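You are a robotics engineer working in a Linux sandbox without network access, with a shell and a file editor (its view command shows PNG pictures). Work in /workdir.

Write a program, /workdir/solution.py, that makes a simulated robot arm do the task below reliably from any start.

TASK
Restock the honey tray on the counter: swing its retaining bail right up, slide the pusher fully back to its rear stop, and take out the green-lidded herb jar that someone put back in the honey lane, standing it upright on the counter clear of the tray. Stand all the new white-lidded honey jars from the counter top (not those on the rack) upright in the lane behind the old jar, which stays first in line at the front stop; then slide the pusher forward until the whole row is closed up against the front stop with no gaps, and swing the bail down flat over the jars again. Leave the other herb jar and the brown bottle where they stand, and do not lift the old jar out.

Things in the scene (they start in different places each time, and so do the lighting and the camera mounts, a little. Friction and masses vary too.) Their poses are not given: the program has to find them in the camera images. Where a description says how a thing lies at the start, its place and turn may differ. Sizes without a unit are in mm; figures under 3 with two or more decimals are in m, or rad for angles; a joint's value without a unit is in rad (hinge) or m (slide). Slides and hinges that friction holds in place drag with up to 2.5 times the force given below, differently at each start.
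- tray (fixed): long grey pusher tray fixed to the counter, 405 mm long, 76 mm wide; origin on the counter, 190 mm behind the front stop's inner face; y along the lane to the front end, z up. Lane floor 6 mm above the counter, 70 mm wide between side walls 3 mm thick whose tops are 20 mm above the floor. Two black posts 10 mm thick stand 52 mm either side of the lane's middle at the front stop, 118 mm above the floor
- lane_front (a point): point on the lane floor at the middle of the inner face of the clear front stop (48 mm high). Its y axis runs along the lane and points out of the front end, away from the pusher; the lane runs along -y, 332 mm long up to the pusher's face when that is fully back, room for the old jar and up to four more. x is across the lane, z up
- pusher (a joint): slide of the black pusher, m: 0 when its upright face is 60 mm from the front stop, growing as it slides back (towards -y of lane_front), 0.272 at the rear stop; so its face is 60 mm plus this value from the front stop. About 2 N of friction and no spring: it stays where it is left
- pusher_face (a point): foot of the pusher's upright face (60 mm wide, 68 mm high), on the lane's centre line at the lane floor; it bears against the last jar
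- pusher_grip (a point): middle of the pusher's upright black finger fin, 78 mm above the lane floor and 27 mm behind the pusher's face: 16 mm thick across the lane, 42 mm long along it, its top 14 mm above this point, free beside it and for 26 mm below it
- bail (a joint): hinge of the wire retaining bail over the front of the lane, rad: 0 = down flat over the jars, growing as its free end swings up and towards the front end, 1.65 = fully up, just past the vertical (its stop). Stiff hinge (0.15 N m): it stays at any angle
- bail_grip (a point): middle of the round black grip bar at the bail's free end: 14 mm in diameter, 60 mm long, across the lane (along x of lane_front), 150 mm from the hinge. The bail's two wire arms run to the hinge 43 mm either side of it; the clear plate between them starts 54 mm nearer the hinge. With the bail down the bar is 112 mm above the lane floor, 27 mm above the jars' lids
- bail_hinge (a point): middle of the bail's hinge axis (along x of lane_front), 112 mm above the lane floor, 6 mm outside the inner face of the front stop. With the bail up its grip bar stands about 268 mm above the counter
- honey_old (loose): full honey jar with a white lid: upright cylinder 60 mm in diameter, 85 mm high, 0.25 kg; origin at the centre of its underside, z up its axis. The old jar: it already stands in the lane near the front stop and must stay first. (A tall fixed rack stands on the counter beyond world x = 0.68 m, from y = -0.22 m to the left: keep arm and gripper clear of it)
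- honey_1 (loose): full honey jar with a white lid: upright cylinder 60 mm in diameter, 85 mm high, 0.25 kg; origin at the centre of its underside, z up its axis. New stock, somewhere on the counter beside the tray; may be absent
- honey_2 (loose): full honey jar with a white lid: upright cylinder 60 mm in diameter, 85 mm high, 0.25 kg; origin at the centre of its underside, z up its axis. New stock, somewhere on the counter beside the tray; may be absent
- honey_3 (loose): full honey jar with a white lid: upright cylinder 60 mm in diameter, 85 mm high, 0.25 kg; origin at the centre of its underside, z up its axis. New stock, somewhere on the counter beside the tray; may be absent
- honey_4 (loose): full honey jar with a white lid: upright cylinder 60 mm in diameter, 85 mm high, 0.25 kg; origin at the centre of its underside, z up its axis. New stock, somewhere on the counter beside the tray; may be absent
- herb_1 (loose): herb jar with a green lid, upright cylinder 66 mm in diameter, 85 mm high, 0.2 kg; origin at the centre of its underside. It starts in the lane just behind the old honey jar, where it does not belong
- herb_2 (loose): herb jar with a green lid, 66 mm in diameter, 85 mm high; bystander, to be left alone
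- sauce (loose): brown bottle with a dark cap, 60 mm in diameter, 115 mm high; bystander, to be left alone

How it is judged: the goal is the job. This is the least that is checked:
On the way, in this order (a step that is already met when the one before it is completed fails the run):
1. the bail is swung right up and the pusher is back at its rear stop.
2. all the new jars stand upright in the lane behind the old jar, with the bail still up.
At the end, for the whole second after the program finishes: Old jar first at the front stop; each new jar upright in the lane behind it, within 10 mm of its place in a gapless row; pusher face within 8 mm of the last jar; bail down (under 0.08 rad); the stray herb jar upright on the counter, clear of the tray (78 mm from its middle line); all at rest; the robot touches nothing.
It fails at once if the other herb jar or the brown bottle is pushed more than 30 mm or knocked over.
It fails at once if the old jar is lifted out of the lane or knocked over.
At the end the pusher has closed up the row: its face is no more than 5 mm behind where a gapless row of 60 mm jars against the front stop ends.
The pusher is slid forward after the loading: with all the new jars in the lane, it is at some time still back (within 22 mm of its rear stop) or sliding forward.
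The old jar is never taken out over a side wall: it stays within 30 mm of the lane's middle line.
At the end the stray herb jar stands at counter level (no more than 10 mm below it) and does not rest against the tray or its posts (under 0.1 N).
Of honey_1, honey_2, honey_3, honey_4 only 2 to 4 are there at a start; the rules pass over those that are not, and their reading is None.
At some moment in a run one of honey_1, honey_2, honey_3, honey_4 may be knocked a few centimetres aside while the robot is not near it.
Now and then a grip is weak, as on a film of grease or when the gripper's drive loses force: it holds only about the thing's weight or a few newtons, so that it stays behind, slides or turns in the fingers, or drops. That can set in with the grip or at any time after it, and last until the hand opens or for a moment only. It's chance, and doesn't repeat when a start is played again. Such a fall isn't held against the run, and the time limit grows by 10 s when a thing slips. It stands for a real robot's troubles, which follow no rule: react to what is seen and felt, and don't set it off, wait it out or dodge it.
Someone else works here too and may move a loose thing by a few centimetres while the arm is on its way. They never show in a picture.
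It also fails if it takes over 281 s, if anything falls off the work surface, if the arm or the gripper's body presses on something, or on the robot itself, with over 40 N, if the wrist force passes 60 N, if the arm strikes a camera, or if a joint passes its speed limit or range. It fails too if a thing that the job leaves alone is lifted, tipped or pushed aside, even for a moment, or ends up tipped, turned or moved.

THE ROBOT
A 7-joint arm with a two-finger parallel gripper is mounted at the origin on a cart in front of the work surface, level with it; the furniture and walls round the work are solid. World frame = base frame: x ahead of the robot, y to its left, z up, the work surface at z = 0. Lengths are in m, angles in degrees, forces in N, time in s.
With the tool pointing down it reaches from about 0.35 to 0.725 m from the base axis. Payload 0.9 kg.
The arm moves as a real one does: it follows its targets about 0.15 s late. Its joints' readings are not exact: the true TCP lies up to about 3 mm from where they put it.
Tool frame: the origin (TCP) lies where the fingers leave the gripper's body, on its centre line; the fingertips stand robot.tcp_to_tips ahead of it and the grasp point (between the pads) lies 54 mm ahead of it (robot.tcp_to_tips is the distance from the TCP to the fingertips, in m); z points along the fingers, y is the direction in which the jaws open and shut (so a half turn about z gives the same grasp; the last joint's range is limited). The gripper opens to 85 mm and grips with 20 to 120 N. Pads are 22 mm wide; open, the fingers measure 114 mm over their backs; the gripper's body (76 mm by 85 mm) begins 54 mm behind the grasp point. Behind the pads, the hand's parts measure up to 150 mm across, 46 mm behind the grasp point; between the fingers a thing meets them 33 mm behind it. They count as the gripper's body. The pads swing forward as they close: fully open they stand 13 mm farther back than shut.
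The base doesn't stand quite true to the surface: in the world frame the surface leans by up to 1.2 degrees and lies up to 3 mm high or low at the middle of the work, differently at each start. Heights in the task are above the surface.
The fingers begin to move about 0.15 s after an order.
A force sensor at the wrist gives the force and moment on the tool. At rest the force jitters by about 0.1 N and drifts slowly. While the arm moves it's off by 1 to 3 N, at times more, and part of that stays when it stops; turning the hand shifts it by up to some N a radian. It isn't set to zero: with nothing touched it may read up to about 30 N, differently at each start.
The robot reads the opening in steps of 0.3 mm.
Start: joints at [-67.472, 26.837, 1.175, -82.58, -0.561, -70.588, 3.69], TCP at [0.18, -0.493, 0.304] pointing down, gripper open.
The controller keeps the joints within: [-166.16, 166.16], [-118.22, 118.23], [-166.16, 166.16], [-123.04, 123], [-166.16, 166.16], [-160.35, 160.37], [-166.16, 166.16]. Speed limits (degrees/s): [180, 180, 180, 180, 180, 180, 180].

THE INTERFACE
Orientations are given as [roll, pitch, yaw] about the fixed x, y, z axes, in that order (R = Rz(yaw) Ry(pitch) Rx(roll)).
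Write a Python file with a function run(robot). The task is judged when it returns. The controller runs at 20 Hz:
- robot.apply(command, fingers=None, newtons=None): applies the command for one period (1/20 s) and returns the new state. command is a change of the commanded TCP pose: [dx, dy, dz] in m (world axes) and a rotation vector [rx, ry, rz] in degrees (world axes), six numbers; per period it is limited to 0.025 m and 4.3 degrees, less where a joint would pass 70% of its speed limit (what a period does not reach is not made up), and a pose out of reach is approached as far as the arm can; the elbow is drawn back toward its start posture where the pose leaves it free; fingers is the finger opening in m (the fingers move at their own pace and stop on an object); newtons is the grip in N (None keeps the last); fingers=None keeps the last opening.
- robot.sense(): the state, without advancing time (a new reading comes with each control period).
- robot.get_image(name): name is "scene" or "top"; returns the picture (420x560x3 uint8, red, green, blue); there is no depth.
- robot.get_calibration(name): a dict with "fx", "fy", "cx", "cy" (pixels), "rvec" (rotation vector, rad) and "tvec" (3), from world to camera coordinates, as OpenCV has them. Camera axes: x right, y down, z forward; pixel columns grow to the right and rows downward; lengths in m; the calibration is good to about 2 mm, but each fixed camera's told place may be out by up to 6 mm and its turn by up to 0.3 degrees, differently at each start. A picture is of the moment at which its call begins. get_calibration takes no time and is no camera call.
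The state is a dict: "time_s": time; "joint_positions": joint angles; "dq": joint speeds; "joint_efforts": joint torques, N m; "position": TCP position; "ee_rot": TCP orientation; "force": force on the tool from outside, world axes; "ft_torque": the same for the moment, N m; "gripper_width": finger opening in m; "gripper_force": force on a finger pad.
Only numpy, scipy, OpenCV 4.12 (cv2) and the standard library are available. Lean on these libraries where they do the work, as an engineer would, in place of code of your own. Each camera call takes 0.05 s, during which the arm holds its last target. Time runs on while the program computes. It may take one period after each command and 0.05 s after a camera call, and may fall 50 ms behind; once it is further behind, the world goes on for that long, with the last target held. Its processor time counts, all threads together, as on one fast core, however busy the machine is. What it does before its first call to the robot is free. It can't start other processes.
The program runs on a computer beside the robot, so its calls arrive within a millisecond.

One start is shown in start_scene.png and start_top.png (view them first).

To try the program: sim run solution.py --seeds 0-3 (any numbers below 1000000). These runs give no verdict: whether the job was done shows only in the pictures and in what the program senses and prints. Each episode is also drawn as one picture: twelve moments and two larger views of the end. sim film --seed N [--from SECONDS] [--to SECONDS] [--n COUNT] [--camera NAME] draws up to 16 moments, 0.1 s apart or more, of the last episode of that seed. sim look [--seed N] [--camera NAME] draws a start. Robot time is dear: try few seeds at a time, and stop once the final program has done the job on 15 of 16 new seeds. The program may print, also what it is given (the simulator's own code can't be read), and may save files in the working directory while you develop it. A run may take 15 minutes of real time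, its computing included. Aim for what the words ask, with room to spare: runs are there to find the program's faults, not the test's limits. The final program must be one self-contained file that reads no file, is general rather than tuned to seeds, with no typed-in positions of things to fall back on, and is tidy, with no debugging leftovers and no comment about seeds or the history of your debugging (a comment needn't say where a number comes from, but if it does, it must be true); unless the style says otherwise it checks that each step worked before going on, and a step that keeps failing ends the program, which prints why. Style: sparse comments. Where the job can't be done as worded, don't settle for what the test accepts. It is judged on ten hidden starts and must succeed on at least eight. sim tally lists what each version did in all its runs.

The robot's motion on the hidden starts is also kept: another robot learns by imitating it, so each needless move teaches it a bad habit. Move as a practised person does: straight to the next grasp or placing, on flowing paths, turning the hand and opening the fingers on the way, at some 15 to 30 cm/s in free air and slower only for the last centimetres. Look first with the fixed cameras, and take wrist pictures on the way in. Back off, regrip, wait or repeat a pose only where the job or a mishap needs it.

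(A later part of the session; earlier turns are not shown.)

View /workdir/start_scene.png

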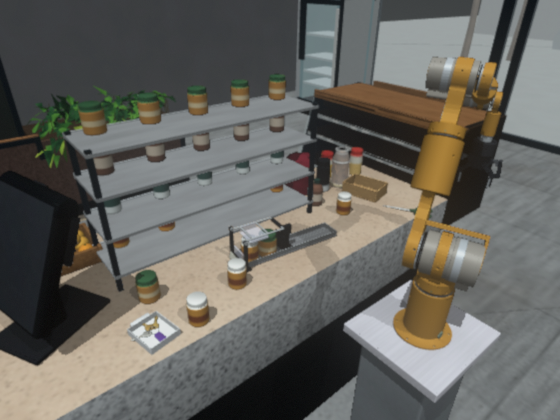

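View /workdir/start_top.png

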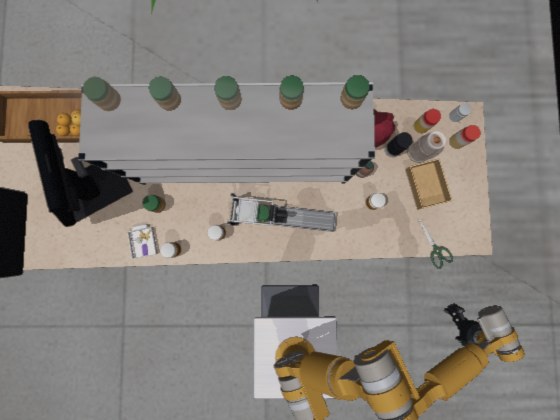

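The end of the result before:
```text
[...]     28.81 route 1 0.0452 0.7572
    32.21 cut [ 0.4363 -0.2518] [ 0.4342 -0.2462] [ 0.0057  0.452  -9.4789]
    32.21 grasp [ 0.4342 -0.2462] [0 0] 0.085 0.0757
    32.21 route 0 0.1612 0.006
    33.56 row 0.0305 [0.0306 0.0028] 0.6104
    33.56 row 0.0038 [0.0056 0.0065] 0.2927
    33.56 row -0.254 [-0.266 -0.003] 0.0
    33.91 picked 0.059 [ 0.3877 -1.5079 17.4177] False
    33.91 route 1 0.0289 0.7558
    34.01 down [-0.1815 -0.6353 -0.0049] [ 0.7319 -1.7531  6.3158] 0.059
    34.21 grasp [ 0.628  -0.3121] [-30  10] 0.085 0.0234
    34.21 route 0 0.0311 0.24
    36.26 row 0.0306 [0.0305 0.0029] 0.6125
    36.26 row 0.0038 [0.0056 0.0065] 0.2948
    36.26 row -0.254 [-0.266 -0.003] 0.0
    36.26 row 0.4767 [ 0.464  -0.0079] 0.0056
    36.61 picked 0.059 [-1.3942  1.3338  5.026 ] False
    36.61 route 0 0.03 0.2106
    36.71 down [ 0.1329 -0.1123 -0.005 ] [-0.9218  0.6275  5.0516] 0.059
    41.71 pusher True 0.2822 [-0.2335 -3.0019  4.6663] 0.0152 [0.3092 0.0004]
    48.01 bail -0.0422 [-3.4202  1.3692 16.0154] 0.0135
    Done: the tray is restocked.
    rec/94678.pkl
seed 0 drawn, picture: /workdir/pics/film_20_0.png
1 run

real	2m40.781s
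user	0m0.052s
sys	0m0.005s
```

```bash
cd /workdir; cat > lg.py <<'E'
import pickle,sys,numpy as np
np.set_printoptions(precision=1,suppress=True,linewidth=200)
log,ims,cal=pickle.load(open('rec/%s.pkl'%sys.argv[1],'rb'))
p=log[0][0]['position'].copy();f0=log[0][0]['force'];m0=log[0][0]['ft_torque']
W=[tuple(map(float,a.split('-'))) for a in sys.argv[2:]]
for s,c,f,n in log:
    p=p+c[:3]
    if any(a<=s['time_s']<=b for a,b in W): print('%.2f'%s['time_s'],s['position']*1e3,(p-s['position'])*1e3,'F',s['force']-f0,'M',(s['ft_torque']-m0)*100,'%.1f %.1f %.0f'%(f*1e3,s['gripper_width']*1e3,s['gripper_force']))
E
python3 lg.py 94678 4.9-9.2 13.3-15 16-17.5 19.8-20.8 22.1-23.3
```

View /workdir/pics/film_20_0.png

```text
4.91 [549.6  66.2 175.1] [ 1.1  2.1 -0.1] F [-3.5 -4.4  0.9] M [-92.6  47.   -4.1] 0.0 13.5 22
4.96 [549.6  66.2 175.1] [ 1.1  2.1 -0.1] F [-4.1 -4.2  1.4] M [-90.8  55.1  -3. ] 0.0 13.5 22
5.01 [549.6  66.2 175.1] [ 1.1  2.  -0.1] F [-3.9 -4.3  1.2] M [-90.2  50.6  -3.6] 0.0 13.5 22
5.06 [549.6  66.2 175.1] [ 1.1  1.9 -0.1] F [-3.8 -4.   0.9] M [-88.4  49.4  -4.2] 0.0 13.5 22
5.11 [549.6  66.2 175.1] [ 1.1  1.8 -0.1] F [-3.8 -4.1  1.3] M [-85.6  46.   -3. ] 0.0 13.5 22
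5.16 [549.6  66.2 175.1] [ 1.1  1.8 -0.1] F [-4.2 -4.5  0.7] M [-92.6  50.5  -3.6] 0.0 13.5 22
5.21 [549.6  66.1 175.1] [ 1.1  1.7 -0.1] F [-4.  -4.2  1. ] M [-89.9  52.   -3.8] 0.0 13.5 22
5.26 [549.6  66.1 175.1] [ 1.   1.6 -0.1] F [-3.9 -4.2  1. ] M [-88.7  50.5  -3.7] 0.0 13.5 22
5.31 [549.6  66.1 175.1] [ 1.   1.6 -0.1] F [-3.8 -4.   0.6] M [-86.4  48.5  -3.8] 0.0 13.5 22
5.36 [549.6  66.1 175.1] [ 1.   1.5 -0.1] F [-3.9 -4.1  1. ] M [-88.8  47.9  -4.7] 0.0 13.5 22
5.41 [549.6  66.1 175.1] [ 1.   1.4 -0.1] F [-4.1 -4.   0.9] M [-89.9  53.5  -3.9] 0.0 13.5 22
5.46 [549.6  66.1 175.1] [ 1.   1.4 -0.1] F [-4.1 -4.3  0.7] M [-87.2  51.8  -3.2] 0.0 13.5 22
5.51 [549.6  66.1 175.1] [ 1.   1.3 -0.2] F [-3.9 -3.9  0.8] M [-85.1  48.   -4.8] 0.0 13.5 22
5.56 [549.6  66.1 175.2] [ 1.   1.2 -0.2] F [-3.7 -4.1  0.6] M [-87.6  49.4  -4.3] 0.0 13.5 22
5.61 [549.6  66.1 175.2] [ 0.9  1.2 -0.2] F [-4.  -4.   0.7] M [-90.   54.7  -4.2] 0.0 13.5 22
5.66 [549.6  66.1 175.2] [ 0.9  1.1 -0.2] F [-3.8 -4.   0.5] M [-87.8  53.5  -3. ] 0.0 13.5 22
5.71 [549.6  66.1 175.2] [ 0.9  1.1 -0.2] F [-3.9 -3.9  0.5] M [-83.6  51.2  -4.5] 0.0 13.5 22
5.76 [549.6  66.1 175.2] [ 0.9  1.  -0.2] F [-3.9 -4.   0.2] M [-85.6  52.4  -4.9] 0.0 13.5 22
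5.81 [549.6  66.1 175.2] [ 0.9  0.9 -0.2] F [-4.1 -3.6  0.1] M [-86.4  55.5  -4.7] 0.0 13.5 22
5.86 [549.6  66.  175.2] [ 0.9  0.9 -0.2] F [-4.1 -3.6  0.3] M [-84.7  54.1  -5.3] 0.0 13.5 22
5.91 [549.6  66.  175.2] [ 0.9  0.8 -0.2] F [-4.1 -3.5  0.1] M [-83.9  53.1  -5. ] 0.0 13.5 22
5.96 [549.6  66.  175.2] [ 0.8  0.8 -0.2] F [-4.3 -3.6 -0.2] M [-84.3  55.   -4.3] 0.0 13.5 22
6.01 [549.6  66.  175.2] [ 0.8  0.7 -0.2] F [-4.4 -3.7  0.1] M [-83.3  58.4  -5.3] 0.0 13.5 22
6.06 [549.6  66.  175.2] [ 0.8  0.6 -0.2] F [-4.2 -3.7  0.1] M [-82.9  57.   -4.2] 0.0 13.5 22
6.11 [549.6  66.  175.2] [ 0.8  0.6 -0.2] F [-4.2 -3.7  0.1] M [-80.   54.5  -4.9] 0.0 13.5 22
6.16 [549.6  66.  175.2] [ 0.8  0.5 -0.2] F [-4.5 -3.6 -0.1] M [-83.7  62.8  -5.6] 0.0 13.5 22
6.21 [549.6  66.  175.2] [ 0.8  0.5 -0.2] F [-4.5 -3.5 -0.2] M [-80.2  60.4  -5.4] 0.0 13.5 22
6.26 [549.6  66.  175.2] [ 0.8  0.4 -0.2] F [-4.4 -3.4 -0.3] M [-77.7  59.1  -4.7] 0.0 13.5 22
6.31 [549.6  66.  175.2] [ 0.7  0.3 -0.2] F [-4.9 -3.4 -0.2] M [-79.   66.1  -5.1] 0.0 13.5 22
6.36 [549.6  66.  175.2] [ 0.7  0.3 -0.2] F [-4.5 -3.3 -0.4] M [-75.8  62.7  -6.2] 0.0 13.5 22
6.41 [549.6  66.  175.2] [ 0.7  0.2 -0.2] F [-4.6 -3.1 -0.3] M [-74.6  63.8  -5.3] 0.0 13.5 22
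6.46 [549.6  66.  175.2] [ 0.7  0.2 -0.2] F [-4.8 -3.2 -0.3] M [-72.   66.9  -6.6] 0.0 13.5 22
6.51 [549.6  66.  175.2] [ 0.7  0.1 -0.2] F [-4.8 -3.1 -0.3] M [-72.1  64.5  -5.4] 0.0 13.5 22
6.56 [549.6  66.  175.2] [ 0.7  0.1 -0.2] F [-5.1 -3.2 -0.5] M [-70.   71.   -3.9] 0.0 13.5 22
6.61 [549.6  65.9 175.2] [ 0.7  0.  -0.2] F [-4.8 -2.6 -0.6] M [-68.5  70.   -5.8] 0.0 13.5 22
6.66 [549.6  65.9 175.2] [ 0.7 -0.  -0.2] F [-4.9 -2.6 -0.3] M [-66.9  66.4  -5.5] 0.0 13.5 22
6.71 [549.6  65.9 175.2] [ 0.7 -0.  -0.2] F [-5.3 -2.6 -0.7] M [-65.3  71.4  -5.5] 0.0 13.5 22
6.76 [549.6  65.9 175.2] [ 0.7 -0.1  1. ] F [-5.2 -2.5 -0.2] M [-64.2  74.4  -5.9] 0.0 13.5 22
6.81 [549.6  65.9 175.2] [ 0.7 -0.   3.7] F [-5.  -2.9 -2.4] M [-66.5  73.7  -6.1] 0.0 13.5 22
6.86 [549.6  65.9 175.4] [0.7 0.1 8.4] F [-6.8 -3.  -2.7] M [-73.2  98.6  -4.8] 0.0 13.5 22
6.91 [549.6  65.9 175.9] [ 0.8  0.6 14.7] F [-4.8 -2.4 -3. ] M [-71.   61.5  -4.9] 0.0 13.5 22
6.96 [549.7  65.9 177.9] [ 0.9  1.7 21.2] F [-3.5 -3.  -4.3] M [-83.8  40.9  -5.8] 0.0 13.5 22
7.01 [549.8  66.1 182.6] [ 1.1  3.2 25.2] F [-3.2 -3.5 -4.4] M [-92.5  41.2  -5.6] 0.0 13.5 22
7.06 [550.   66.5 189.7] [ 1.4  4.9 26.7] F [-4.6 -4.  -3.2] M [-100.3   63.8   -4. ] 0.0 13.5 22
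7.11 [550.2  67.4 197.9] [ 1.7  6.6 27. ] F [-5.7 -3.3 -2.8] M [-102.7   81.1   -5.2] 0.0 13.5 21
7.16 [550.5  68.7 206.4] [ 2.1  8.4 26.9] F [-5.6 -2.7 -1.6] M [-95.4  92.9  -5.2] 0.0 13.5 21
7.21 [550.9  70.4 214.9] [ 2.4 10.2 26.5] F [-6.8 -2.9 -2.5] M [-85.8 103.7  -3.5] 0.0 13.5 21
7.26 [551.3  72.7 223.3] [ 2.8 12.  25.9] F [-7.2 -2.  -2.9] M [-75.  111.3  -2.8] 0.0 13.5 21
7.31 [551.9  75.3 231.5] [ 3.1 13.9 25.2] F [-7.1 -3.1 -2.2] M [-89.9 117.4  -3.8] 0.0 13.5 21
7.36 [552.6  78.5 239.7] [ 3.4 15.6 24.4] F [-7.5 -5.  -0.7] M [-119.9  127.2   -2. ] 0.0 13.5 21
7.41 [553.4  82.  247.6] [ 3.8 17.4 23.5] F [-8.9 -6.   0.4] M [-144.8  137.9   -1.2] 0.0 13.5 21
7.46 [554.2  86.  255.3] [ 4.1 19.1 22.4] F [-9.3 -7.3  1.8] M [-172.9  149.3   -0.3] 0.0 13.5 21
7.51 [555.2  90.3 262.8] [ 4.4 20.8 21.2] F [-10.4  -8.1   2.6] M [-183.8  170.1    0.8] 0.0 13.5 21
7.56 [556.2  95.1 270. ] [ 4.7 22.5 19.9] F [-10.8  -9.4   4.3] M [-204.2  190.1   -0.1] 0.0 13.5 21
7.61 [557.3 100.2 276.9] [ 4.9 24.1 18.5] F [-12.4 -10.8   5.9] M [-223.9  213.6   -2.1] 0.0 13.5 21
7.66 [558.4 105.7 283.6] [ 5.2 25.6 17. ] F [-14.  -12.    8.4] M [-244.5  235.4   -1.3] 0.0 13.5 21
7.71 [559.7 111.7 290.1] [ 5.5 27.  15.1] F [-14.8 -11.4   9.6] M [-245.8  254.3   -1.3] 0.0 13.5 21
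7.76 [561.  118.4 296.8] [ 5.7 27.8 12.6] F [-15.2 -10.7  10.8] M [-231.   263.4   -2.3] 0.0 13.5 21
7.81 [562.4 125.9 303.3] [ 5.9 28.2  9.8] F [-15.1 -10.3  11.8] M [-225.1  275.9   -3.5] 0.0 13.5 21
7.86 [563.8 133.5 309. ] [ 6.1 28.6  7.3] F [-15.5 -10.9  12.6] M [-202.3  271.    -1.9] 0.0 13.5 21
7.91 [565.6 141.8 313.7] [ 6.  28.5  5.3] F [-15.7  -7.9  14.7] M [-196.2  273.3   10.4] 0.0 13.5 21
7.96 [567.3 150.4 317.8] [ 6.1 28.4  3.5] F [-15.6  -7.6  14. ] M [-172.2  268.8   12.3] 0.0 13.5 21
8.01 [569.  159.2 321.3] [ 6.1 28.1  1.7] F [-15.2  -6.9  14. ] M [-149.8  260.3   12.2] 0.0 13.5 21
8.06 [570.8 168.2 324.1] [ 6.  27.6  0. ] F [-14.1  -4.9  13. ] M [-125.8  246.6    9.4] 0.0 13.5 21
8.11 [572.6 177.4 326.4] [ 5.7 25.4 -1.6] F [-13.3  -4.1  12.9] M [-105.1  229.9    9. ] 0.0 13.5 21
8.16 [574.4 186.5 327.9] [ 4.9 21.5 -3. ] F [-12.7  -3.   11.4] M [-87.5 210.3   6.2] 0.0 13.5 22
8.21 [576.  194.9 328.9] [ 4.  16.3 -3.9] F [-12.   -1.4  10.8] M [-72.8 188.8   5.4] 0.0 13.5 22
8.26 [577.4 201.9 329.3] [ 2.9 11.  -4.3] F [-9.3 -1.6  9.3] M [-64.8 168.3   2.6] 0.0 13.5 22
8.31 [578.4 207.1 329.3] [ 2.1  6.9 -4.3] F [-9.4 -1.3  8.7] M [-61.  155.5   2.7] 0.0 13.5 22
8.36 [579.1 210.5 329.3] [ 1.7  4.7 -4.3] F [-8.9 -2.   8. ] M [-60.4 146.5   1.6] 0.0 13.5 22
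8.41 [579.6 212.8 329.2] [ 1.5  3.6 -4.3] F [-8.8 -1.4  7.4] M [-60.9 144.5   3. ] 0.0 13.5 22
8.46 [579.9 214.4 329.1] [ 1.4  3.3 -4.3] F [-8.6 -1.2  6.9] M [-60.3 142.9   3.7] 0.0 13.5 22
8.51 [580.2 215.7 329. ] [ 1.4  3.2 -4.3] F [-8.5 -0.9  6.2] M [-61.5 140.6   3.3] 0.0 13.5 22
8.56 [580.4 216.9 329. ] [ 1.4  3.1 -4.2] F [-8.3 -1.3  6.2] M [-61.  141.2   3.5] 0.0 13.5 22
8.61 [580.7 218.2 328.9] [ 1.4  3.1 -4.2] F [-8.5 -1.7  5.6] M [-61.8 141.    2.6] 0.0 13.5 22
8.66 [580.9 219.4 328.8] [ 1.4  3.1 -4.2] F [-8.5 -1.8  5.2] M [-60.8 138.9   3.3] 0.0 13.5 22
8.71 [581.2 220.6 328.7] [ 1.4  3.1 -4.2] F [-8.2 -1.7  5.6] M [-59.2 138.2   4.1] 0.0 13.5 22
8.76 [581.4 221.8 328.5] [ 1.4  3.1 -4.2] F [-7.7 -1.   5.3] M [-60.8 137.6   2.5] 0.0 13.5 22
8.81 [581.6 222.9 328.4] [ 1.4  3.2 -4.2] F [-9.1 -4.9  6.6] M [-127.2  154.4    2.6] 0.0 13.5 22
8.86 [581.7 223.1 328.4] [ 1.6  4.2 -4.3] F [-10.2  -6.4   6.8] M [-145.   171.2    3.7] 0.0 13.5 22
8.91 [581.8 223.3 328.4] [ 0.1 -0.1  0. ] F [-11.4  -9.3   8.2] M [-194.3  190.8    3.3] 0.0 13.5 22
9.01 [581.8 223.3 328.5] [ 0.1 -0.2 -0.1] F [-7.5 -7.5  1.4] M [-164.2  120.9    3.1] 42.0 13.5 21
9.06 [581.7 223.3 328.5] [ 0.1 -0.2 -0.1] F [-6.3 -7.   0.9] M [-158.    95.9    2.4] 42.0 13.5 21
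9.11 [581.7 223.3 328.5] [ 0.2 -0.1 -0.1] F [-5.7 -6.9  0.1] M [-150.8   86.3    2.2] 42.0 13.5 21
9.16 [582.2 224.  328.9] [-0.3 -0.8 -0.5] F [0.  0.4 0.1] M [-10.4  -7.8  -9.4] 42.0 19.3 0
13.31 [532.5  -2.6 141.2] [ 1.5  0.2 -0.2] F [-5.1 -0.3  4.1] M [10.2 65.7 -3. ] 0.0 15.9 19
13.36 [532.5  -2.6 141.2] [ 1.5  0.2 -0.2] F [-5.6 -0.2  4.2] M [ 9.3 72.1 -3.3] 0.0 15.9 19
13.41 [532.5  -2.6 141.2] [ 1.4  0.2 -0.2] F [-5.4 -0.6  4. ] M [10.2 70.6 -2.5] 0.0 15.9 19
13.46 [532.5  -2.6 141.2] [ 1.3  0.2 -0.2] F [-5.7 -0.3  4. ] M [ 8.7 77.8 -2.7] 0.0 15.9 19
13.51 [532.5  -2.6 141.2] [ 1.2  0.3 -0.2] F [-5.4 -0.4  4. ] M [ 9.7 74.8 -1.7] 0.0 15.9 19
13.56 [532.4  -2.6 141.2] [ 1.2  0.3 -0.2] F [-5.7 -0.6  4.1] M [ 9.5 81.8 -1.3] 0.0 15.9 19
13.61 [532.4  -2.6 141.2] [ 1.1  0.3 -0.2] F [-5.3 -0.3  4. ] M [ 9.4 79.1 -1.5] 0.0 15.9 19
13.66 [532.4  -2.6 141.2] [ 1.   0.3 -0.2] F [-5.2 -0.7  3.8] M [ 9.3 80.  -1. ] 0.0 15.9 19
13.71 [532.4  -2.6 141.2] [ 1.   0.3 -0.2] F [-5.5 -0.7  3.8] M [ 9.8 83.4 -0.7] 0.0 15.9 19
13.76 [532.4  -2.6 141.2] [ 0.9  0.3 -0.2] F [-5.4 -0.6  3.5] M [ 8.5 82.8 -0.1] 0.0 15.9 19
13.81 [532.4  -2.6 141.3] [ 0.8  0.3 -0.3] F [-5.8 -0.7  3.4] M [ 9.2 87.6 -0.8] 0.0 15.9 19
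13.86 [532.4  -2.6 141.3] [ 0.7  0.4 -0.3] F [-5.6 -0.9  3.2] M [ 7.2 86.1  0.6] 0.0 15.9 19
13.91 [532.4  -2.6 141.3] [ 0.7  0.4 -0.3] F [-5.5 -0.8  3.4] M [ 8.  89.5  0.7] 0.0 15.9 19
13.96 [532.4  -2.6 141.3] [ 0.6  0.4 -0.3] F [-5.8 -0.8  3.4] M [ 6.8 87.5  0.6] 0.0 15.9 19
14.01 [532.3  -2.6 141.3] [ 0.5  0.4 -0.3] F [-5.7 -0.8  2.9] M [ 4.4 93.3  0.9] 0.0 15.9 19
14.06 [532.3  -2.6 141.3] [ 0.4  0.4 -0.3] F [-5.4 -0.9  2.6] M [ 4.5 90.7  1.5] 0.0 15.9 19
14.11 [532.3  -2.6 141.3] [ 0.4  0.4 -0.3] F [-5.6 -1.   2.7] M [ 0.8 90.8  3.1] 0.0 15.9 20
14.16 [532.3  -2.6 141.3] [ 0.3  0.5 -0.3] F [-5.3 -1.3  2. ] M [-0.7 93.3  3. ] 0.0 15.9 19
14.21 [532.3  -2.6 141.3] [ 0.2  0.5 -0.3] F [-5.3 -1.3  2. ] M [-2.  92.8  2. ] 0.0 15.9 19
14.26 [532.3  -2.6 141.3] [ 0.2  0.5 -0.3] F [-5.3 -1.5  1.2] M [-5.4 90.4  1.8] 0.0 15.9 19
14.31 [532.3  -2.6 141.3] [ 0.1  0.5 -0.3] F [-5.  -1.6  0.8] M [-7.9 88.6  2.9] 0.0 15.9 19
14.36 [532.3  -2.6 141.3] [ 0.   0.5 -0.3] F [-5.  -1.8  0.3] M [-10.5  87.7   3.6] 0.0 15.9 19
14.41 [532.2  -2.6 141.3] [-0.   0.5 -0.3] F [-4.9 -1.7  0.1] M [-11.9  83.3   3.8] 0.0 15.9 19
14.46 [532.2  -2.5 141.3] [-0.1  0.5 -0.3] F [-4.4 -2.1 -0.5] M [-15.3  82.    1.6] 0.0 15.9 19
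14.51 [532.2  -2.6 141.3] [-0.1  0.5 -0.3] F [-4.3 -1.9 -0.7] M [-18.2  78.5   3.6] 0.0 15.9 19
14.56 [532.2  -2.5 141.3] [-0.1  0.5 -0.3] F [-4.  -2.5 -1.2] M [-22.8  72.2   3.1] 0.0 15.9 19
14.61 [532.2  -2.5 141.3] [-0.2  0.6 -0.3] F [-3.7 -2.5 -1.9] M [-25.2  68.9   2.8] 0.0 15.9 20
14.66 [532.2  -2.5 141.3] [-0.2  0.6 -0.3] F [-3.6 -2.7 -2.6] M [-28.4  65.3   3.6] 0.0 15.9 20
14.71 [532.2  -2.5 141.3] [-0.2  0.6 -0.4] F [-3.  -2.8 -3. ] M [-31.1  58.9   2.7] 0.0 15.9 20
14.76 [532.2  -2.5 141.4] [-0.3  0.6 -0.4] F [-2.7 -3.  -3.7] M [-35.1  55.    3.5] 0.0 15.9 20
14.81 [532.1  -2.5 141.4] [-0.5 -0.6 -0.4] F [-2.4 -2.9 -3.8] M [-43.9  63.9   5.9] 0.0 15.5 47
14.86 [532.1  -2.5 141.4] [-1.  -3.3 -0.4] F [-2.1 -2.3 -3.9] M [-29.7  55.2   4.4] 0.0 15.5 47
14.91 [532.1  -2.6 141.4] [-2.  -7.9 -0.4] F [-1.9 -1.  -3.6] M [-15.4  50.1  -0.4] 0.0 15.5 47
14.96 [532.1  -2.7 141.4] [ -3.3 -14.4  -0.4] F [-2.1  2.8 -2.2] M [ 35.7  60.4 -10.8] 0.0 15.5 47
16.01 [ 507.3 -124.8  140.2] [-2.3 -5.2  0.8] F [  8.6   0.5 -20.6] M [  -8.3 -106.5  -14. ] 0.0 15.5 44
16.06 [ 507.1 -125.9  140.2] [-2.2 -5.3  0.8] F [ 10.1  -0.  -22.6] M [ -13.  -123.   -15.2] 0.0 15.5 44
16.11 [ 506.8 -127.   140.2] [-2.  -5.4  0.8] F [ 10.7  -0.1 -24.2] M [ -16.3 -136.7  -16.8] 0.0 15.5 44
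16.16 [ 506.6 -128.1  140.2] [-1.8 -5.6  0.8] F [ 11.7  -0.1 -25.9] M [ -21.4 -151.8  -16.9] 0.0 15.5 44
16.21 [ 506.3 -129.2  140.2] [-1.6 -5.7  0.8] F [ 12.4  -0.7 -28.4] M [ -25.6 -161.7  -18.5] 0.0 15.5 43
16.26 [ 506.1 -130.3  140.2] [-1.4 -5.9  0.8] F [ 12.8  -0.3 -30.6] M [ -28.5 -165.3  -18.1] 0.0 15.5 43
16.31 [ 505.9 -131.5  140.2] [-1.2 -6.   0.8] F [ 10.4  -0.4 -27.9] M [ -20.5 -124.1  -17.5] 0.0 15.5 43
16.36 [ 505.7 -132.7  140.2] [-1.1 -5.9  0.8] F [  9.    0.1 -26.2] M [-12.5 -95.1 -15.5] 0.0 15.5 43
16.41 [ 505.4 -134.1  140.2] [-0.9 -5.9  0.8] F [  8.4   0.1 -26.5] M [-13.  -98.5 -15.5] 0.0 15.5 43
16.46 [ 505.2 -135.3  140.2] [-0.8 -5.9  0.8] F [  8.3   0.1 -26. ] M [-10.9 -93.6 -15.8] 0.0 15.5 44
16.51 [ 505.  -136.5  140.1] [-0.7 -5.9  0.9] F [  8.    0.8 -25.9] M [-10.7 -90.3 -14.2] 0.0 15.5 44
16.56 [ 504.8 -137.7  140.1] [-0.6 -5.9  0.9] F [  7.4   0.4 -25.8] M [ -9.9 -87.5 -13.6] 0.0 15.5 44
16.61 [ 504.6 -139.   140.1] [-0.5 -5.9  0.9] F [  7.3   0.8 -25.7] M [ -7.2 -83.2 -15.1] 0.0 15.5 44
16.66 [ 504.3 -140.2  140.1] [-0.5 -5.9  0.9] F [  6.6   0.8 -25. ] M [ -6.9 -79.3 -14.2] 0.0 15.5 44
16.71 [ 504.1 -141.4  140.1] [-0.4 -5.9  0.9] F [  6.4   1.2 -24.9] M [ -6.5 -77.  -14.5] 0.0 15.5 44
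16.76 [ 503.9 -142.6  140.1] [-0.3 -5.9  0.9] F [  5.9   1.2 -24.8] M [ -4.6 -73.5 -12.5] 0.0 15.5 44
16.81 [ 503.7 -143.8  140. ] [-0.3 -5.9  1. ] F [  5.7   1.2 -24.7] M [ -5.5 -72.1 -14.3] 0.0 15.5 44
16.86 [ 503.5 -145.1  140. ] [-0.2 -5.9  1. ] F [  5.8   0.8 -24.3] M [ -3.7 -69.4 -13.6] 0.0 15.5 44
16.91 [ 503.2 -146.3  140. ] [-0.1 -5.9  1. ] F [  5.8   0.7 -24.3] M [ -4.9 -67.7 -12.3] 0.0 15.5 44
16.96 [ 503.  -147.4  140. ] [-0.1 -6.1  1. ] F [  5.7   5.  -23.7] M [ 80.2 -81.3 -12.6] 0.0 15.5 44
17.01 [ 503.  -147.5  140. ] [-0.3 -7.1  1. ] F [  5.9   7.4 -22.7] M [ 96.  -74.3  -8. ] 0.0 15.5 44
17.06 [ 503.  -147.7  139.9] [-0.5 -8.2  1.1] F [  6.   11.  -21.2] M [151.5 -79.3 -10.4] 0.0 15.5 44
17.11 [ 503.  -147.8  139.9] [-0.6 -9.3  1.1] F [  6.   14.1 -20.3] M [199.2 -83.8 -11.9] 0.0 15.5 45
17.16 [ 503.  -148.   139.9] [0.2 0.6 0. ] F [  6.   16.9 -19.5] M [246.4 -87.9 -11.2] 0.0 15.5 45
17.26 [ 503.1 -147.6  140. ] [ 0.1  0.3 -0. ] F [  4.    3.5 -22.2] M [ 21.9 -53.7  -2.4] 46.0 15.5 44
17.31 [ 503.1 -147.5  140. ] [ 0.1  0.2 -0.1] F [  3.6   1.3 -26.1] M [ -3.9 -49.8   6.4] 46.0 15.5 44
17.36 [ 503.1 -147.4  140. ] [ 0.1  0.1 -0.1] F [  3.7   0.3 -24.9] M [ -9.  -49.1  10.9] 46.0 15.5 44
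17.41 [ 503.2 -148.3  140.6] [-0.1  1.  -0.7] F [-0.9 -0.5 -1.8] M [ -6.3 -22.8 -21.4] 46.0 21.4 0
17.46 [ 503.  -149.4  140.9] [0.2 2.  0.3] F [-0.9 -1.3 -0.9] M [-12.7 -27.  -20.1] 46.0 28.6 0
19.81 [553.6 102.7 141.8] [ -0.4  -0.3 -12.3] F [-0.3 -0.9 -0.2] M [ -8.6 -28.8 -20.9] 85.0 84.9 0
19.91 [553.4 102.7 134.6] [-0.3 -0.3 -7.6] F [-0.6 -1.1 -0.3] M [-11. -31. -20.] 85.0 84.9 0
19.96 [553.2 102.5 131.8] [-0.  -0.1 -4.8] F [-0.6 -1.   0.3] M [-10.2 -28.3 -21.5] 0.0 84.9 0
20.06 [553.1 102.2 128.5] [ 0.   0.2 -1.5] F [-0.3 -0.9 -0.3] M [ -8.  -29.7 -20.9] 0.0 84.9 0
20.11 [553.2 102.2 128. ] [-0.   0.2 -1. ] F [-0.2 -1.  -0. ] M [ -9.1 -29.7 -21. ] 0.0 79.3 0
20.16 [553.3 102.1 127.9] [-0.1  0.3 -0.9] F [-0.3 -0.7 -0. ] M [ -7.9 -29.1 -20.7] 0.0 72.8 0
20.21 [553.4 102.1 127.9] [-0.3  0.3 -0.9] F [-0.7 -0.6  3.3] M [-15.  -64.6 -20.6] 0.0 65.9 3
20.26 [553.7 102.1 128.2] [-0.5  0.3 -1.2] F [-0.1  0.8 14.4] M [ 21.4   3.  -23.8] 0.0 65.2 46
20.31 [553.7 102.1 128.2] [-0.5  0.3 -1.2] F [ 0.1  0.5 12.7] M [ 16.2 -16.4 -25.2] 0.0 65.2 46
20.36 [553.6 102.1 128.2] [-0.5  0.3  0. ] F [ 0.5  0.6 11.9] M [ 20.  -23.  -25.8] 0.0 65.2 46
20.41 [553.6 102.1 128.2] [-0.5  0.3  2.8] F [ 0.5  0.7 11.4] M [ 21.5 -26.2 -26. ] 0.0 65.2 46
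20.46 [553.6 102.1 128.2] [-0.5  0.3  7.6] F [ 0.4  0.3 10. ] M [ 19.  -19.3 -25.4] 0.0 65.2 46
20.51 [553.1 101.9 128.3] [ 0.1  0.4 14.3] F [-0.6 -1.  -3.3] M [ -9.8 -30.1 -20.9] 0.0 65.2 45
20.56 [551.5 101.6 129.8] [ 1.6  0.8 21.7] F [ 2.9 -1.9 -6.8] M [ -33.3 -150.5  -22.3] 0.0 65.2 45
20.61 [551.6 101.5 134.5] [ 1.6  0.9 27.8] F [ 2.6 -1.1 -4.3] M [-19.8 -97.  -20.4] 0.0 65.2 45
20.66 [551.7 101.5 142. ] [ 1.5  0.8 33. ] F [ 1.4 -1.3 -3.7] M [-12.9 -69.7 -21.2] 0.0 65.2 45
20.71 [551.6 101.5 151.4] [ 1.6  0.9 37.4] F [-0.3 -0.7 -3.7] M [ -7.6 -31.3 -21.4] 0.0 65.2 46
20.76 [551.3 101.4 162.2] [ 1.9  1.  38.8] F [-1.3 -0.9 -3.8] M [ -8.7 -26.9 -20.4] 0.0 65.2 46
22.11 [431.   92.1 149.9] [ -0.6   0.2 -11.9] F [-0.3 -1.2 -1.9] M [ -8.9 -29.8 -20.7] 0.0 65.2 46
22.16 [430.9  92.1 146.2] [ -0.5   0.2 -11.6] F [-0.9 -0.6 -2.3] M [ -9.1 -29.7 -20.8] 0.0 65.2 46
22.21 [430.8  92.1 142.5] [ -0.4   0.2 -10.6] F [-0.3 -0.9 -2.4] M [ -8.5 -29.6 -21.1] 0.0 65.2 46
22.26 [430.7  92.1 138.9] [-0.3  0.2 -8.5] F [-0.8 -0.9 -1.8] M [ -8.2 -30.1 -21.1] 0.0 65.2 46
22.31 [430.5  92.  135.7] [-0.2  0.2 -6.6] F [-0.3 -0.7 -2.2] M [ -9.3 -29.3 -21.4] 0.0 65.2 46
22.36 [430.4  92.  133.2] [-0.   0.3 -5.3] F [-0.8 -0.3 -2.1] M [ -9.2 -28.2 -21. ] 0.0 65.2 46
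22.41 [430.4  92.  131.4] [ 0.   0.3 -4.7] F [-0.4 -0.7 -2.2] M [ -9.6 -28.3 -20.2] 0.0 65.2 46
22.46 [430.4  92.  129.9] [-0.1  0.3 -4.5] F [-0.5 -0.4 -2. ] M [ -8.  -29.  -20.9] 0.0 65.2 46
22.51 [430.5  92.  128.6] [-0.1  0.2 -4.4] F [-0.6 -0.6 -1.7] M [ -8.5 -29.6 -20.1] 0.0 65.2 46
22.56 [430.5  92.  127.4] [-0.2  0.2 -4.4] F [-0.4 -1.2 -1.9] M [-10.7 -30.  -20.4] 0.0 65.2 46
22.61 [430.6  92.1 126.1] [-0.2  0.2 -4.4] F [-1.1 -0.9 -1.8] M [ -9.8 -28.9 -21.1] 0.0 65.2 46
22.66 [430.5  92.1 124.9] [-0.2  0.2 -4.4] F [-0.7 -1.  -1.8] M [-11.7 -28.2 -21.6] 0.0 65.2 46
22.71 [430.5  92.1 123.6] [-0.1  0.2 -4.3] F [-0.1 -0.8 -1.9] M [ -9.6 -30.2 -21.3] 0.0 65.2 46
22.76 [430.5  92.  122.3] [-0.1  0.2 -4.3] F [-0.9 -0.7 -1.6] M [ -9.2 -30.  -20.2] 0.0 65.2 46
22.81 [430.6  92.  122.1] [-0.2  0.2 -5.3] F [-5.1  1.8 32.1] M [ 43.7  64.  -22.8] 0.0 65.2 49
22.86 [430.6  92.  122.1] [0.1 0.1 0. ] F [-7.6  1.  36.6] M [ 29.5 134.3 -20.7] 0.0 65.2 49
22.91 [430.6  92.  122.1] [0.1 0.1 0. ] F [-6.4  1.7 34.4] M [ 39.7 107.2 -22. ] 85.0 65.2 49
22.96 [430.6  92.  122.1] [ 0.1  0.1 -0. ] F [-6.3  1.5 30.1] M [ 34.  103.6 -23.2] 85.0 65.2 49
23.01 [430.6  92.  122.1] [ 0.1  0.1 -0. ] F [-4.5  1.5 25.2] M [ 34.5  69.6 -24.1] 85.0 65.2 49
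23.06 [430.6  92.  121.9] [0.1 0.1 0.1] F [ 1.6 -0.3  1.1] M [ -4.2 -47.  -21.4] 85.0 70.7 0
23.11 [430.5  91.8 121.9] [0.2 0.3 1.3] F [-0.  -0.8  0.7] M [ -8.1 -34.1 -20.5] 85.0 77.6 0
23.16 [430.4  91.7 121.9] [ 0.2  0.2 -0. ] F [-0.6 -0.8  0.5] M [ -9.3 -30.8 -20.3] 85.0 83.8 0
23.21 [430.   91.5 122. ] [0.5 0.3 1.2] F [-0.8 -0.7 -0.2] M [ -7.8 -27.3 -21.2] 85.0 84.9 0
23.26 [429.8  91.4 122. ] [0.7 0.4 3.8] F [-0.6 -0.9 -0. ] M [ -9.6 -29.3 -21.1] 85.0 84.9 0
```

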